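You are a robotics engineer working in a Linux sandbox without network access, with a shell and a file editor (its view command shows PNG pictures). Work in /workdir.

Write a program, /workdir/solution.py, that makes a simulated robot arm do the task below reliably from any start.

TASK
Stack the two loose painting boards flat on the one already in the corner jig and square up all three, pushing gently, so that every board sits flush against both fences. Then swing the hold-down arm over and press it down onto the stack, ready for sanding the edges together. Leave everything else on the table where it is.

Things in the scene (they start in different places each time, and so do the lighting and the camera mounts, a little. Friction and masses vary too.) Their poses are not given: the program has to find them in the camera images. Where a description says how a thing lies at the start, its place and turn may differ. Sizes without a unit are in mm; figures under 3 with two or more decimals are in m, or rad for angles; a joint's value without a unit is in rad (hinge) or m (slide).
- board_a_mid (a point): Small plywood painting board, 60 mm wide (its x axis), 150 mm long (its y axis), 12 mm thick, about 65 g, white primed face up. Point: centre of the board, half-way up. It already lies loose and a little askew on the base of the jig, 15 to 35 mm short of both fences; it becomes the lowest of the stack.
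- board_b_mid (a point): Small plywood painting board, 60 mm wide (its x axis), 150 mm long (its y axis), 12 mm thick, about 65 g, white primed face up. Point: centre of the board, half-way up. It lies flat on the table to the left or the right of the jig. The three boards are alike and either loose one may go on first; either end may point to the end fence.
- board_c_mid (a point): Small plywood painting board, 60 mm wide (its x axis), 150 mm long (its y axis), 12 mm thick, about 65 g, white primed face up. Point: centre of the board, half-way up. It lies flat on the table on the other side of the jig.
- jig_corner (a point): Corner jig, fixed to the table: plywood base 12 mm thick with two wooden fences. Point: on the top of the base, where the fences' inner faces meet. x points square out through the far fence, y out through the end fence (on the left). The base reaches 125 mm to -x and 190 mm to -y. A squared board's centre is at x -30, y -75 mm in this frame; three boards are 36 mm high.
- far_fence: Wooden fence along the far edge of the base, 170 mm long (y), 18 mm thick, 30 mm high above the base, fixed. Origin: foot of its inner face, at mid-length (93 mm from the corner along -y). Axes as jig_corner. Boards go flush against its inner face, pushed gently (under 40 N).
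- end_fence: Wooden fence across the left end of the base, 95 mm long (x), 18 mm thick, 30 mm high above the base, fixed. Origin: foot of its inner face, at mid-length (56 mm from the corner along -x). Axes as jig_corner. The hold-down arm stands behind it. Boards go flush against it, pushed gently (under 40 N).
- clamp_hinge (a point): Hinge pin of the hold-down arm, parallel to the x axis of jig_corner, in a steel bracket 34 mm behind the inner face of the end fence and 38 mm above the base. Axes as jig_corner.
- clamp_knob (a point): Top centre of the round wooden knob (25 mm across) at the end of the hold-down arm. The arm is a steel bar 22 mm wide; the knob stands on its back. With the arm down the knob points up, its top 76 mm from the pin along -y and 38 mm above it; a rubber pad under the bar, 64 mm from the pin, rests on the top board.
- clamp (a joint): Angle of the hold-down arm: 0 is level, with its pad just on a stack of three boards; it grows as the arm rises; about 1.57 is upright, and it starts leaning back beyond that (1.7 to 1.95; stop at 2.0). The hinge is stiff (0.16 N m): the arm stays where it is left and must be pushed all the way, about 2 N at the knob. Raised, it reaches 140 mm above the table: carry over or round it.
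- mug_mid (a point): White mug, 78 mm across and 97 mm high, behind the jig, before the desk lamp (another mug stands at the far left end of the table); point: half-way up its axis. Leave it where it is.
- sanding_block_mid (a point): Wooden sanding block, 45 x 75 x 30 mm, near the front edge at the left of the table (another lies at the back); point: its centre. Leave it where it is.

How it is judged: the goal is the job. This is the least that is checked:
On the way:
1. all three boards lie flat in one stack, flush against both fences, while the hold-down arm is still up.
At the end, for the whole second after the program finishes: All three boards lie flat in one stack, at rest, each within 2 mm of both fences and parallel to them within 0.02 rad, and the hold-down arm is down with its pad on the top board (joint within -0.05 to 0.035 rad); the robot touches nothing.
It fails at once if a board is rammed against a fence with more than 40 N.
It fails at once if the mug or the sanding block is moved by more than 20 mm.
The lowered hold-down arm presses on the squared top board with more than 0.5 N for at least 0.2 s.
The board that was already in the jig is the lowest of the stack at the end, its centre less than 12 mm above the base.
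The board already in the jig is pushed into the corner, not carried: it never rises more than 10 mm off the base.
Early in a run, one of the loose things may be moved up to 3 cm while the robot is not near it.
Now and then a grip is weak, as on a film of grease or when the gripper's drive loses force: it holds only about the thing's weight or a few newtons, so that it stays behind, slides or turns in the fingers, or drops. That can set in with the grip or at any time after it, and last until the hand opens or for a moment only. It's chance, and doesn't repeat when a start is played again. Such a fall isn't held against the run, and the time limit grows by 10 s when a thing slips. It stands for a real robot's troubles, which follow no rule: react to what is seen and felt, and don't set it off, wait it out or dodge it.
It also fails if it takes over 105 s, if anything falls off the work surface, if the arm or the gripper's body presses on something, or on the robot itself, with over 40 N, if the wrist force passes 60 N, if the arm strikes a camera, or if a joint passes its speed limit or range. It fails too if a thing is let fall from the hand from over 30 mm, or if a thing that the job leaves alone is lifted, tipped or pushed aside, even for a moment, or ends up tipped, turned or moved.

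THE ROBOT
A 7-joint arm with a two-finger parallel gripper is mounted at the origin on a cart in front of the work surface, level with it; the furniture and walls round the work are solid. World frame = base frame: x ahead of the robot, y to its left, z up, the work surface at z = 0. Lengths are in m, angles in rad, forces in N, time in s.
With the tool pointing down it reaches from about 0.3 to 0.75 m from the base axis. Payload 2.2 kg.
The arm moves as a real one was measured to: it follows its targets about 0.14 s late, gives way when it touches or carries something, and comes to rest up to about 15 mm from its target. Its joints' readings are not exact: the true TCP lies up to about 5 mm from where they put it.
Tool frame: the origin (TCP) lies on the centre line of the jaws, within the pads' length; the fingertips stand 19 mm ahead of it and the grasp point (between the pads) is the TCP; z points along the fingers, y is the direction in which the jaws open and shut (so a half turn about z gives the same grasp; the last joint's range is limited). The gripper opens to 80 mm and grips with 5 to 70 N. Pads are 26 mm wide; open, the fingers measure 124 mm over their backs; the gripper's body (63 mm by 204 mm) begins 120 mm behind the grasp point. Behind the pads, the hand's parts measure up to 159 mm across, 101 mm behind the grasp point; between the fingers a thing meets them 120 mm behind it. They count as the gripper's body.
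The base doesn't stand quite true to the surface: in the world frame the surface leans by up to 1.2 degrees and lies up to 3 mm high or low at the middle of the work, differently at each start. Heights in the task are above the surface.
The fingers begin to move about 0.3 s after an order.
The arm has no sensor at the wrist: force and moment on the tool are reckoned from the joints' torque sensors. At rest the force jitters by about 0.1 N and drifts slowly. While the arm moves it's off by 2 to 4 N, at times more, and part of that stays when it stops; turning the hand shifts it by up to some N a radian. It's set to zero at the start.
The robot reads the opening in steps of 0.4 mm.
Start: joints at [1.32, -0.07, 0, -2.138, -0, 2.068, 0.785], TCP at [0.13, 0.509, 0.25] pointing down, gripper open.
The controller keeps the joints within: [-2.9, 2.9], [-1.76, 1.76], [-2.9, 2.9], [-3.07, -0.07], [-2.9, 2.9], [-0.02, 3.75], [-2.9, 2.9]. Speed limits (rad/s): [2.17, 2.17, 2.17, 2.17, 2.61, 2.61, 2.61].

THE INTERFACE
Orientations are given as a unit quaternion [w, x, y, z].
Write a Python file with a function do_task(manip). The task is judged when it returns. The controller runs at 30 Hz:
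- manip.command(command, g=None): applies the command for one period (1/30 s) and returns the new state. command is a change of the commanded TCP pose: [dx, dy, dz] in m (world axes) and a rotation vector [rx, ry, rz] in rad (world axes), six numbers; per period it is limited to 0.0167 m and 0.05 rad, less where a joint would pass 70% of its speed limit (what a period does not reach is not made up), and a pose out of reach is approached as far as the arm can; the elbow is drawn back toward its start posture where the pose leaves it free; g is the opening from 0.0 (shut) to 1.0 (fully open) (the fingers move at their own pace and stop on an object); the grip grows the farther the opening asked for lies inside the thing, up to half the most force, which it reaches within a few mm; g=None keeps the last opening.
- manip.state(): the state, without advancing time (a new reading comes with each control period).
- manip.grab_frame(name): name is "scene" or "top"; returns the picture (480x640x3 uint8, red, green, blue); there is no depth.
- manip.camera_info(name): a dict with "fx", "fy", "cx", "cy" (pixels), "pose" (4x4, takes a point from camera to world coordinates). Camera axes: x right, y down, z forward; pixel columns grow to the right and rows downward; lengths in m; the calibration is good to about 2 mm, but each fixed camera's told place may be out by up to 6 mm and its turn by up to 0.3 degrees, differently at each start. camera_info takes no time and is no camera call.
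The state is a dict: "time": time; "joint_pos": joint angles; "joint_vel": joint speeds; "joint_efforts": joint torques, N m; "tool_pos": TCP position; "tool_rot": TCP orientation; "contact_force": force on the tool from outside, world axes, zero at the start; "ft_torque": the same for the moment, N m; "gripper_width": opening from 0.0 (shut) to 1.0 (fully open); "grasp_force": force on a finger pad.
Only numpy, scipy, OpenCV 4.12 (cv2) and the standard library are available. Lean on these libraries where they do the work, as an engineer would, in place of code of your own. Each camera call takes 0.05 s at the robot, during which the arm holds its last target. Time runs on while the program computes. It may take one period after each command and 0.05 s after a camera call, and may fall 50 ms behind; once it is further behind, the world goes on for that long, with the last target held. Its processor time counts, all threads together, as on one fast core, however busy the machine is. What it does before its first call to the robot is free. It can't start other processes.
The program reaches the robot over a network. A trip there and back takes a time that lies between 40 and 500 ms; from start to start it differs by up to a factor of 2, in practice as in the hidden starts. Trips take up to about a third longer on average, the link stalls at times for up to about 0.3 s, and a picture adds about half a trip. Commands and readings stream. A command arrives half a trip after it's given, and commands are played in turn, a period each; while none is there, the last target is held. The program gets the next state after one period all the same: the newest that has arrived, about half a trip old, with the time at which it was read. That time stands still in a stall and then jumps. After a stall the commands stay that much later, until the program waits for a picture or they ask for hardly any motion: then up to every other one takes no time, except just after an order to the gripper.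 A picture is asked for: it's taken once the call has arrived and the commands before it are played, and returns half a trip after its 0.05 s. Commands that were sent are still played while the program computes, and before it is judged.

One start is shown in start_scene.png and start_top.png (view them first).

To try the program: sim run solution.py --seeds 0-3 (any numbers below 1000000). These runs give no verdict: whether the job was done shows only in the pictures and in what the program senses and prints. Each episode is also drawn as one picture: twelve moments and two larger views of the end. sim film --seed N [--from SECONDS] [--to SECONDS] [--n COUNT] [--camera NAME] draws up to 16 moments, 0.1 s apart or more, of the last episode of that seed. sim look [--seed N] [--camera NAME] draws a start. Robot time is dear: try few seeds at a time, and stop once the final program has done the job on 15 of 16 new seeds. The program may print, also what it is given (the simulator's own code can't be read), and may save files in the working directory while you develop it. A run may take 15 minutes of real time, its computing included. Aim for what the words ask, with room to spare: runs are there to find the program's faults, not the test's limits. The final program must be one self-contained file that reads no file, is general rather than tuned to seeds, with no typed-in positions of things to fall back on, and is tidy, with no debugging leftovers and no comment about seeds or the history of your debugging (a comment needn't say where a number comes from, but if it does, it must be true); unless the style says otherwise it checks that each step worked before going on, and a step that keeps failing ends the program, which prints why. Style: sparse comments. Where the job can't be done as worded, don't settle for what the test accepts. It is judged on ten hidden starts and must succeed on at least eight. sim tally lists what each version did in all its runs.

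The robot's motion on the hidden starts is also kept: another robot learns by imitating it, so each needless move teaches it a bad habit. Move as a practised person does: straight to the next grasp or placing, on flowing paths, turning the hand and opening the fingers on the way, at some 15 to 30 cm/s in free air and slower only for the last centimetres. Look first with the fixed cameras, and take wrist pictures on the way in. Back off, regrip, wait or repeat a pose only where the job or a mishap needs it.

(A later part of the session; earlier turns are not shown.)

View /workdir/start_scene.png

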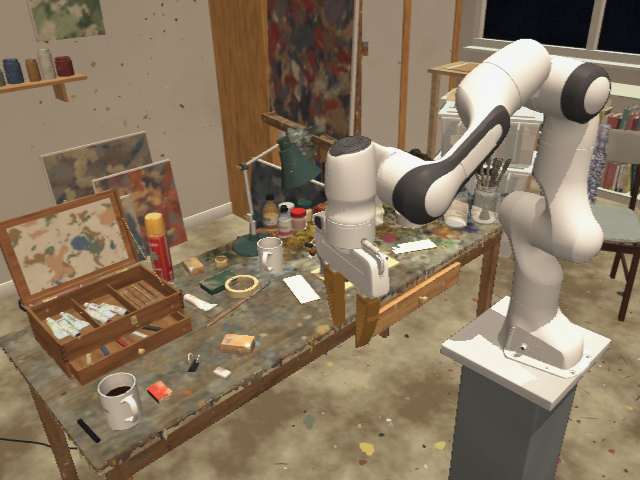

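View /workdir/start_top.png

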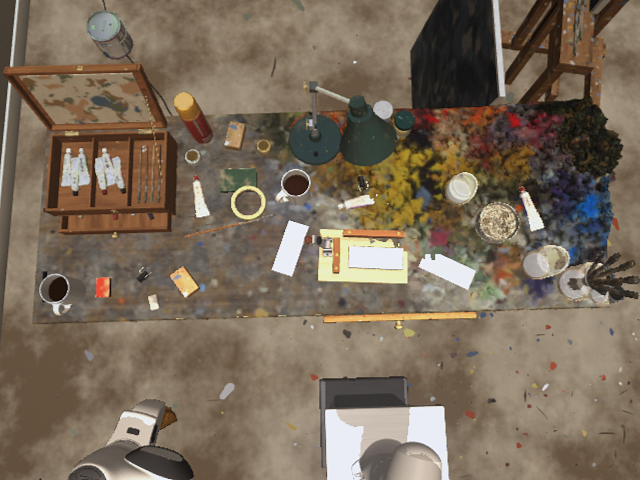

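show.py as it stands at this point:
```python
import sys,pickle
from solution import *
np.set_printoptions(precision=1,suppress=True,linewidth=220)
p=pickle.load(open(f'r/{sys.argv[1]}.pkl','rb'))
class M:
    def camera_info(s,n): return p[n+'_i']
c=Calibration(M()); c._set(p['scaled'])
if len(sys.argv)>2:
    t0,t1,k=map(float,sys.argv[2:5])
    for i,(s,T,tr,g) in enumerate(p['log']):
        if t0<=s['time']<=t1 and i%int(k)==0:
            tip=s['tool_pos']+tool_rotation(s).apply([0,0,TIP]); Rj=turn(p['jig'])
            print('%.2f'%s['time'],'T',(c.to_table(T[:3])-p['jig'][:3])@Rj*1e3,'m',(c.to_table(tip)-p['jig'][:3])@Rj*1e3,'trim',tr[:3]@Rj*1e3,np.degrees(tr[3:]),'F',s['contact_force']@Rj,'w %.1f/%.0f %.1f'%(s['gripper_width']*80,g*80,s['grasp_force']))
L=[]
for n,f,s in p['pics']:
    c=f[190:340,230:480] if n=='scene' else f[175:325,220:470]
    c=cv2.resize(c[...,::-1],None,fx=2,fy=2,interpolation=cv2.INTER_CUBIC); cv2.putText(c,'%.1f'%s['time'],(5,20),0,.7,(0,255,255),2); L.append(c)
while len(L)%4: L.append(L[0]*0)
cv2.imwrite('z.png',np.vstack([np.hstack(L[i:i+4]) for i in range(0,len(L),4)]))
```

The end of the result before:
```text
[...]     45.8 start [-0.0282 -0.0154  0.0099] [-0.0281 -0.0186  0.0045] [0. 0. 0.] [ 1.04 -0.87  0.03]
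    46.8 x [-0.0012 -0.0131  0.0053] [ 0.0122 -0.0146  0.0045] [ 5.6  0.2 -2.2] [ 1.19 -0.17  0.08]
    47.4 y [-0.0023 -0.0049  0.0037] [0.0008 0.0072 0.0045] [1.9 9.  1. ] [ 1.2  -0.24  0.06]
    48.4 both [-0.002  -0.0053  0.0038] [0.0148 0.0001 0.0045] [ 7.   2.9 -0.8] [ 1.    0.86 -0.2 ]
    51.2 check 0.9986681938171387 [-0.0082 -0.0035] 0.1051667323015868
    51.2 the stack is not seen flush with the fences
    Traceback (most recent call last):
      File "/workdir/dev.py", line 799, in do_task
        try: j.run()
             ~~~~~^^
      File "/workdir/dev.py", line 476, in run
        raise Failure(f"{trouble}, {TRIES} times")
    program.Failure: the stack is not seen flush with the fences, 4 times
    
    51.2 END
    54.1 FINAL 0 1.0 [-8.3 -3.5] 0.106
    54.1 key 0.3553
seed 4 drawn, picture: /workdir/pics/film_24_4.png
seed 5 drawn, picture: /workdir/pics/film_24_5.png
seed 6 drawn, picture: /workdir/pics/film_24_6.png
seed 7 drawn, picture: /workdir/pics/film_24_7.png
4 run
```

```bash
cd /workdir; python3 show.py 0.3854; cp z.png z2.png; python3 show.py 0.3441; cp z.png z3.png; python3 show.py 0.3553 19 23 3; python3 show.py 0.3854 24 36 6; python3 show.py 0.3553
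```

View /workdir/z2.png

View /workdir/z3.png

View /workdir/z.png

```text
19.07 T [-102.3 -151.6    4.6] m [-103.7 -149.4    8.7] trim [ 0.5 -0.1  1.6] [ 0.5 -0.3 -0.5] F [ 0.8 -1.9 -0. ] w 80.1/80 0.0
19.16 T [-101.9 -151.6    4.6] m [-104.4 -149.6    4.3] trim [ 1.3 -0.5  1.7] [ 0.4 -0.  -0.5] F [ 0.5 -2.1 -0.4] w 80.1/80 0.0
19.26 T [ -98.2 -151.2    4.6] m [-104.9 -149.7    3. ] trim [ 3.8 -0.3 -0.3] [ 0.3  0.4 -0.7] F [ 0.9 -1.4  0.6] w 80.1/80 0.0
19.37 T [ -92.3 -150.7    4.6] m [-104.6 -149.7    3.2] trim [ 4.9 -0.2 -0.9] [ 0.3  0.5 -0.8] F [ 0.4 -1.   0.2] w 80.1/80 0.0
19.47 T [ -86.4 -150.2    4.6] m [-102.5 -149.6    4.3] trim [ 5.2 -0.1 -0.8] [ 0.3  0.5 -0.8] F [ 0.2 -1.4 -0.6] w 80.1/80 0.0
19.56 T [ -80.4 -149.7    4.6] m [ -98.4 -149.2    5.8] trim [ 5.3 -0.1 -0.9] [ 0.3  0.5 -0.8] F [-1.1 -1.2 -0.7] w 80.1/80 0.0
19.67 T [ -74.4 -149.2    4.6] m [ -91.7 -148.5    7.1] trim [ 5.4 -0.1 -1.1] [ 0.3  0.5 -0.8] F [-2.4 -1.   0.1] w 80.1/80 0.0
19.77 T [ -68.4 -148.7    4.6] m [ -85.1 -147.8    7.3] trim [ 5.5 -0.2 -1.5] [ 0.3  0.5 -0.8] F [-0.8 -1.5 -0. ] w 80.1/80 0.0
19.87 T [ -62.5 -148.1    4.6] m [ -79.3 -147.2    6.8] trim [ 5.5 -0.3 -1.8] [ 0.3  0.5 -0.8] F [-2.  -1.9  2. ] w 80.1/80 1.1
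19.96 T [ -57.  -147.7    4.6] m [ -76.1 -146.8    6. ] trim [ 5.3 -0.4 -1.9] [ 0.3  0.5 -0.8] F [-4.3 -2.2  2.1] w 80.1/80 1.3
20.07 T [ -53.2 -147.6    4.6] m [ -71.8 -146.3    5.7] trim [ 4.6 -0.7 -1.6] [ 0.3  0.4 -0.6] F [-3.3 -2.   2.6] w 80.1/80 1.4
20.17 T [ -50.  -147.6    4.6] m [ -66.5 -145.8    5.7] trim [ 4.3 -0.9 -1.6] [ 0.4  0.4 -0.6] F [-2.4 -1.9  1.9] w 80.1/80 1.1
20.26 T [ -46.8 -147.6    4.6] m [ -62.1 -145.5    5.6] trim [ 4.3 -0.9 -1.7] [ 0.4  0.4 -0.5] F [-2.3 -1.5  1.9] w 80.1/80 1.3
20.37 T [ -45.9 -147.5    4.6] m [ -61.1 -145.3    5.2] trim [-0.3 -0.6  1.8] [ 0.3 -0.1 -0.6] F [-5.9 -1.9  3.5] w 80.1/80 2.7
20.47 T [ -50.3 -145.5    4.6] m [ -60.6 -144.9    5.3] trim [-5.8  0.9  6.3] [ 0.2 -0.7 -0.9] F [-6.  -1.2  3.3] w 80.1/80 2.7
20.56 T [ -57.8 -140.3    4.6] m [ -60.2 -144.2    5.2] trim [-7.7  1.4  7.6] [ 0.1 -0.8 -0.9] F [-4.3 -2.1  2.9] w 80.1/80 1.9
20.67 T [ -59.  -134.3    4.6] m [ -59.8 -143.5    5.1] trim [-4.3  1.3  5.3] [-0.  -0.5 -0.9] F [-3.  -3.2  2.9] w 80.1/80 1.5
20.77 T [ -59.  -128.3    4.6] m [ -60.1 -142.1    4.5] trim [-1.   1.3  3. ] [-0.1 -0.3 -0.8] F [-1. -3.  1.] w 80.1/80 0.2
20.87 T [ -59.  -122.4    4.6] m [ -60.8 -137.7    3.6] trim [-0.1  1.3  2.3] [-0.1 -0.2 -0.8] F [-0.1 -2.7  0.3] w 80.1/80 0.0
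20.97 T [ -59.  -117.7    4.6] m [ -61.1 -132.5    3.5] trim [0.2 1.3 2.1] [-0.  -0.2 -0.8] F [ 0.  -3.6  1. ] w 80.1/80 0.8
21.07 T [ -59.  -114.3    4.6] m [ -61.3 -128.3    3.4] trim [0.2 1.2 2. ] [ 0.  -0.1 -0.9] F [-0.8 -4.9  0.2] w 80.1/80 0.8
21.17 T [ -59.  -111.1    4.6] m [ -61.6 -124.     3.4] trim [0.3 1.2 1.9] [ 0.1 -0.1 -0.9] F [-0.3 -5.   1.5] w 80.1/80 0.8
21.26 T [ -59.  -107.9    4.6] m [ -61.7 -122.9    3.3] trim [0.5 1.3 1.8] [ 0.1 -0.1 -0.9] F [ 0.  -7.5  1.1] w 80.1/80 2.1
21.37 T [ -59.  -104.7    4.6] m [ -61.8 -122.8    3.3] trim [0.5 1.3 1.7] [ 0.1 -0.1 -0.9] F [ 0.  -8.3  0.7] w 80.1/80 2.5
21.47 T [ -59.  -101.5    4.6] m [ -61.8 -122.5    3.3] trim [0.5 1.3 1.7] [ 0.1 -0.1 -0.9] F [-0.4 -9.2  0.6] w 80.1/80 3.2
21.57 T [ -59.  -100.5    4.6] m [ -61.8 -122.3    3.3] trim [-0.2  0.   2.1] [ 0.3 -0.2 -0.6] F [ -0.9 -10.4  -0.1] w 80.1/80 3.9
21.67 T [ -58.2 -101.4    4.6] m [ -61.9 -122.1    3.3] trim [ 2.2 -1.2  0.2] [ 0.5  0.1 -0.2] F [ -1.2 -11.4  -0.9] w 80.1/80 4.6
21.77 T [ -56.3 -103.8    4.6] m [ -61.9 -122.1    3.3] trim [ 3.4 -1.9 -1. ] [ 0.6  0.2 -0.1] F [ -1.3 -11.4  -0.9] w 80.1/80 4.6
21.86 T [ -54.3 -106.2    4.6] m [ -61.9 -122.2    3.2] trim [ 3.7 -2.  -1.3] [ 0.6  0.3 -0.1] F [ -0.9 -11.    0.2] w 80.1/80 4.5
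21.97 T [ -52.2 -108.7    4.6] m [ -61.9 -122.2    3.2] trim [ 3.8 -2.1 -1.4] [ 0.6  0.3 -0.1] F [-1.6 -9.9  0.8] w 80.1/80 4.0
22.07 T [ -50.2 -111.2    4.6] m [ -61.8 -122.3    3.3] trim [ 3.8 -2.1 -1.4] [ 0.6  0.3 -0.1] F [-2.2 -8.9  0.8] w 80.1/80 3.7
22.16 T [ -48.2 -113.6    4.6] m [ -61.6 -122.4    3.3] trim [ 3.8 -2.1 -1.4] [ 0.6  0.3 -0.1] F [-3.3 -8.2  1. ] w 80.1/80 4.0
22.27 T [ -46.2 -116.     4.6] m [ -61.2 -122.7    3.3] trim [ 3.8 -2.1 -1.3] [ 0.6  0.3 -0.1] F [-4.  -6.8  1.1] w 80.1/80 4.1
22.36 T [ -45.1 -117.4    4.6] m [ -60.6 -123.     3.3] trim [ 3.1 -1.7 -0.6] [ 0.6  0.2 -0.1] F [-4.5 -5.9  2. ] w 80.1/80 4.3
22.47 T [ -45.  -117.5    4.6] m [ -60.5 -123.1    3.3] trim [ 0.3 -0.9  1.7] [ 0.4 -0.1 -0.4] F [-5.3 -4.7  2.2] w 80.1/80 3.9
22.57 T [ -45.  -117.5    4.6] m [ -60.3 -123.1    3.3] trim [-0.7 -0.7  2.4] [ 0.4 -0.2 -0.5] F [-5.8 -4.3  2.6] w 80.1/80 4.1
22.66 T [ -45.  -117.5    4.6] m [ -60.3 -123.2    3.3] trim [-0.9 -0.6  2.5] [ 0.4 -0.2 -0.5] F [-5.7 -4.2  2.5] w 80.1/80 4.1
22.77 T [ -45.2 -117.6    4.6] m [ -60.4 -123.2    3.3] trim [-2.3 -0.9  3.5] [ 0.4 -0.3 -0.4] F [-5.6 -4.2  2.5] w 80.1/80 4.1
22.87 T [ -50.9 -121.4    4.6] m [ -60.3 -123.1    3.3] trim [-6.8 -2.2  7.1] [ 0.7 -0.8 -0.3] F [-5.6 -4.2  2.5] w 80.1/80 4.1
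22.97 T [ -61.6 -128.6    4.6] m [ -60.4 -123.2    3.3] trim [-9.5 -2.8  8.9] [ 0.8 -1.  -0.3] F [-5.6 -4.3  2.6] w 80.1/80 4.1
24.01 T [ -58.8 -109.7   49.7] m [ -64.1 -130.8   15. ] trim [0.1 3.6 7.8] [0.  0.  1.1] F [ 0.   3.  -1.5] w 80.1/12 0.0
24.21 T [-51.3 -59.   62.4] m [ -62.2 -123.    41.9] trim [ 6.1  5.5 -0.3] [-0.   0.4  1.3] F [-0.   0.1 -0.5] w 80.1/12 0.0
24.38 T [-43.6  -7.   74.9] m [-55.9 -89.   58.7] trim [ 7.4  6.2 -0.8] [-0.1  0.5  1.3] F [-0.2  0.8  0.5] w 72.2/12 0.0
24.61 T [-35.9  45.   87.3] m [-49.3 -26.2  72.6] trim [ 8.7  7.4 -1.2] [-0.1  0.5  1.3] F [ 0.9  1.8 -0.4] w 50.4/12 0.0
24.80 T [-28.3  96.3  99.2] m [-42.   24.3  82.8] trim [ 9.8  8.7 -1.5] [-0.2  0.5  1.3] F [ 0.3  1.  -1.1] w 31.3/12 0.0
25.00 T [-24.2 124.3  95.1] m [-33.4  48.6  89.4] trim [ 7.9  7.4 -1.7] [-0.1 -0.1  1. ] F [ -2.  -17.   -1.4] w 13.5/12 7.4
25.21 T [-24.  125.5  86.6] m [-29.   49.6  90.7] trim [ 1.9  2.6 -0.6] [ 0.1 -0.7  0. ] F [ -5.1 -27.3   4. ] w 11.9/12 13.7
25.68 T [-24.  124.8  86.7] m [-28.4  48.9  89.5] trim [-2.4  1.1  4.2] [ 0.6 -0.7  0.3] F [ -5.4 -27.6  10. ] w 11.9/12 14.7
25.88 T [-24.  113.1  90.4] m [-28.3  48.8  89.7] trim [-5.8 -1.   6. ] [ 1.2 -0.8  0.4] F [ -5.1 -26.4   8.9] w 11.9/12 14.0
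26.07 T [-24.   95.6  99.3] m [-28.4  48.2  89.9] trim [-8.3 -2.4  7.3] [ 1.1 -0.3  0.3] F [ -3.2 -22.2   6.1] w 11.9/12 12.0
26.28 T [-24.   78.2 109. ] m [-29.1  46.6  91.3] trim [-8.5 -2.6  7.5] [ 1.  -0.3  0.3] F [  0.4 -15.   -2.3] w 11.9/12 7.1
26.48 T [-24.   59.8 116.7] m [-29.   46.4  94.3] trim [-7.5 -1.9  6.9] [ 1.2 -0.6  0.3] F [-0.6 -9.4 -4. ] w 11.9/12 4.1
26.69 T [-24.   40.3 120.5] m [-25.6  54.5 108.7] trim [-6.4 -1.3  6.2] [ 1.2 -0.9  0.4] F [-0.1  0.9 -0.3] w 11.9/12 0.0
26.89 T [-24.   20.7 118.6] m [-23.6  51.9 120.8] trim [-6.1 -1.2  5.6] [ 1.2 -0.9  0.4] F [ 0.5  2.8 -0.2] w 11.9/12 0.0
27.09 T [-24.    2.2 111.2] m [-23.1  32.2 120.9] trim [-5.7 -0.9  5. ] [ 1.2 -1.   0.4] F [1.7 1.9 2.1] w 11.9/12 0.0
27.28 T [-24.  -14.9 101.1] m [-22.4  12.3 114.7] trim [-5.  -0.6  4.5] [ 1.1 -1.   0.4] F [0.6 1.3 1.1] w 11.9/12 0.0
27.49 T [-24.  -29.9  88.8] m [-22.3  -6.3 104.2] trim [-0.9  1.2 -0.1] [ 1.  -0.8  0.4] F [0.8 0.6 0.9] w 11.9/12 0.0
27.69 T [-24.  -36.2  79.4] m [-22.7 -22.4  92.9] trim [ 1.2  1.9 -1.4] [ 0.6 -0.8  0.4] F [1.6 0.6 0.8] w 11.9/12 0.0
27.88 T [-24.  -37.3  73.1] m [-23.3 -33.5  83.3] trim [ 1.5  2.7 -1.4] [ 0.5 -0.8  0.3] F [0.5 0.7 0.7] w 11.9/12 0.0
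28.08 T [-24.  -38.3  66.8] m [-23.5 -34.9  75.8] trim [ 1.5  2.7 -1.5] [ 0.5 -0.8  0.2] F [0.  0.1 0.4] w 11.9/12 0.0
28.28 T [-24.  -39.3  60.4] m [-23.2 -34.7  69.7] trim [ 1.5  2.8 -1.5] [ 0.5 -0.8  0.2] F [1.5 0.4 0.2] w 11.9/12 0.0
28.49 T [-24.  -40.3  54.1] m [-23.2 -35.5  63.2] trim [ 1.6  2.8 -1.5] [ 0.5 -0.8  0.2] F [ 1.4 -0.6  0.7] w 11.9/12 0.0
28.69 T [-24.  -41.3  48.1] m [-23.1 -36.6  56.9] trim [ 1.7  2.9 -1.4] [ 0.5 -0.8  0.2] F [1.1 0.5 1.5] w 11.9/12 0.0
28.88 T [-24.  -41.6  46. ] m [-23.1 -37.6  50.9] trim [1.1 3.3 1.1] [ 0.5 -0.7  0.1] F [0.5 0.  1.1] w 11.9/12 0.0
29.09 T [-24.  -41.6  46. ] m [-23.2 -38.3  46.5] trim [-0.1  3.   3. ] [ 0.4 -0.6 -0. ] F [0.9 2.5 0.5] w 11.9/12 0.0
29.29 T [-24.  -41.6  46.1] m [-23.3 -38.3  46.4] trim [-0.6  2.8  3.6] [ 0.4 -0.5 -0. ] F [1.  2.3 0.4] w 11.9/12 0.0
29.48 T [-24.  -41.6  55.4] m [-23.2 -38.4  46.4] trim [-2.5  2.9  8.5] [ 0.6 -0.3  0.1] F [0.6 2.2 0.1] w 11.9/12 0.0
29.68 T [-24.  -41.6  80.2] m [-23.2 -38.5  47.4] trim [-3.2  3.3 10.2] [ 0.8 -0.3  0.1] F [ 0.6  1.1 -1.4] w 11.9/12 0.0
29.88 T [-24.  -41.6 106.2] m [-23.9 -38.8  62.1] trim [-3.1  3.3 10.2] [ 0.8 -0.3  0.1] F [ 1.7 -1.1 -1.5] w 11.9/12 0.0
30.09 T [-24.  -41.6 129.8] m [-23.5 -38.8  94.7] trim [-2.6  3.1  9.5] [ 0.7 -0.3  0.1] F [ 1.   1.6 -0.1] w 11.9/12 0.0
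30.29 T [-24.  -41.6 136. ] m [-23.8 -39.2 122.3] trim [-1.5  2.6  5.9] [ 0.4 -0.4  0. ] F [ 1.   0.8 -0.9] w 11.9/12 0.0
30.48 T [-24.  -41.6 139.9] m [-23.3 -39.2 137. ] trim [-1.8  2.1  7.2] [ 0.5 -0.2  0.1] F [ 0.8  1.4 -0.7] w 11.9/12 0.0
30.68 T [-24.  -41.  161.1] m [-23.8 -39.7 137.5] trim [-2.6  2.2  9.1] [ 0.6  0.1 -0. ] F [ 1.1  2.4 -1.6] w 11.9/12 0.0
30.88 T [-24.  -17.3 169.1] m [-24.4 -41.  145.9] trim [5.5 5.  1.5] [-0.2  0.5 -0.2] F [ 0.8  0.4 -2.7] w 11.9/12 0.0
31.08 T [-24.   33.7 156.6] m [-21.1 -35.2 166.8] trim [10.5  7.1 -1.2] [-0.2  0.  -0.2] F [ 1.8 -1.3 -0.1] w 11.9/12 0.0
31.29 T [-24.   85.9 143.1] m [-20.9   7.1 167.5] trim [11.2  7.9 -1.3] [-0.2  0.  -0.2] F [ 0.2 -1.3  1.3] w 11.9/12 0.0
31.48 T [-24.  122.1 119. ] m [-25.   60.6 151.8] trim [ 7.6  6.3 -2.8] [-0.1 -0.2 -0.2] F [ 0.5 -0.3  0.1] w 11.9/12 0.0
31.69 T [-24.  125.5  90.9] m [-25.6 114.4 130.3] trim [ 2.   1.4 -2.5] [ 0.3 -0.5  0.1] F [1.2 1.  1. ] w 11.9/12 0.0
31.89 T [-24.  125.5  86.5] m [-26.4 131.9  97.7] trim [0.4 1.5 1.5] [ 0.6 -0.2  0.1] F [1.2 0.9 0.4] w 11.9/12 0.0
32.09 T [-24.  122.7  87.4] m [-24.7 129.3  80.7] trim [-4.4 -2.2  5.3] [ 1.  -0.2  0.5] F [-0.8 -0.2 -0.4] w 11.9/12 0.0
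32.29 T [-24.  107.1  92.8] m [-23.2 128.1  82.6] trim [-7.1 -4.2  6.9] [ 1.3 -0.2  0.5] F [-0.5  0.9 -1.4] w 11.9/12 0.0
32.48 T [-24.   89.9 102.7] m [-23.1 119.5  87.1] trim [-8.9 -5.3  7.6] [1.1 0.3 0.5] F [ 0.8  2.  -1.3] w 11.9/12 0.0
32.68 T [-24.   72.2 111.9] m [-23.  101.9  96.8] trim [-8.8 -5.1  7.4] [1.1 0.2 0.5] F [ 0.5  4.3 -0.5] w 11.9/12 1.4
32.89 T [-24.   53.4 118.5] m [-22.8  87.4 108.2] trim [-7.3 -4.   6.7] [ 1.3 -0.2  0.5] F [ 0.5  3.4 -0.5] w 11.9/12 1.3
33.09 T [-24.   33.7 120.6] m [-21.8  69.8 116.9] trim [-6.7 -3.4  6. ] [ 1.4 -0.4  0.5] F [-0.4  3.3 -0.1] w 11.9/12 1.3
33.28 T [-24.   14.4 116.6] m [-22.1  50.1 121.5] trim [-6.2 -3.   5.3] [ 1.4 -0.4  0.5] F [0.2 4.3 0.1] w 11.9/12 1.2
33.49 T [-24.   -3.6 108.1] m [-22.4  27.8 121.1] trim [-5.8 -2.6  4.8] [ 1.3 -0.5  0.5] F [0.4 3.5 1.7] w 11.9/12 1.3
33.69 T [-24.  -20.3  97.2] m [-22.4   8.  115. ] trim [-4.6 -1.9  3.6] [ 1.3 -0.5  0.5] F [0.5 1.6 3. ] w 11.9/12 1.4
33.84 T [-24.  -33.3  85. ] m [-22.5  -6.2 107.7] trim [-0.3 -0.1 -0.9] [ 1.1 -0.3  0.5] F [0.5 2.4 2.7] w 11.9/12 1.3
34.09 T [-24.  -36.6  77.3] m [-23.4 -25.1  94. ] trim [ 0.9  0.9 -1.4] [ 0.8 -0.3  0.5] F [1.3 2.  0.8] w 11.9/12 0.7
34.29 T [-24.  -37.6  71. ] m [-23.5 -28.1  91. ] trim [ 1.   1.3 -1.4] [ 0.8 -0.3  0.4] F [0.9 2.5 2.4] w 11.9/12 0.7
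34.49 T [-24.  -38.6  64.6] m [-23.4 -32.3  84. ] trim [ 1.   1.3 -1.5] [ 0.8 -0.3  0.4] F [0.5 0.6 2.6] w 11.9/12 0.9
34.69 T [-24.  -39.7  58.3] m [-23.3 -35.7  76.8] trim [ 1.1  1.3 -1.5] [ 0.8 -0.3  0.4] F [ 0.5 -0.4  3.5] w 11.9/12 1.1
34.88 T [-24.  -40.7  52. ] m [-23.  -37.5  71.8] trim [ 1.1  1.4 -1.5] [ 0.8 -0.3  0.4] F [-0.3 -0.3  6.5] w 11.9/12 3.4
35.09 T [-24.  -41.3  48.1] m [-22.9 -37.5  71.4] trim [0.2 1.1 1.5] [ 0.6 -0.2  0.2] F [-1.  -0.5  9. ] w 11.9/12 4.1
35.28 T [-24.  -41.3  48.1] m [-23.2 -37.6  70.2] trim [-0.4  1.   3. ] [ 0.5 -0.1  0.1] F [-2.7 -0.2 12.9] w 11.9/12 6.3
35.49 T [-24.  -41.3  50.3] m [-23.2 -37.6  69.8] trim [-2.   0.1  6.5] [0.4 0.1 0.1] F [-3.4 -0.1 14.4] w 11.9/12 7.1
35.69 T [-24.  -41.4  69.4] m [-23.2 -37.6  69.8] trim [-2.1 -1.1  9.6] [0.1 0.1 0. ] F [-3.5 -0.2 14.4] w 11.9/12 7.1
35.88 T [-24.  -41.5  95.4] m [-23.1 -37.6  69.9] trim [-2.3 -1.4 10.1] [0.1 0.1 0. ] F [-3.6 -0.1 13.4] w 11.9/12 6.8
```

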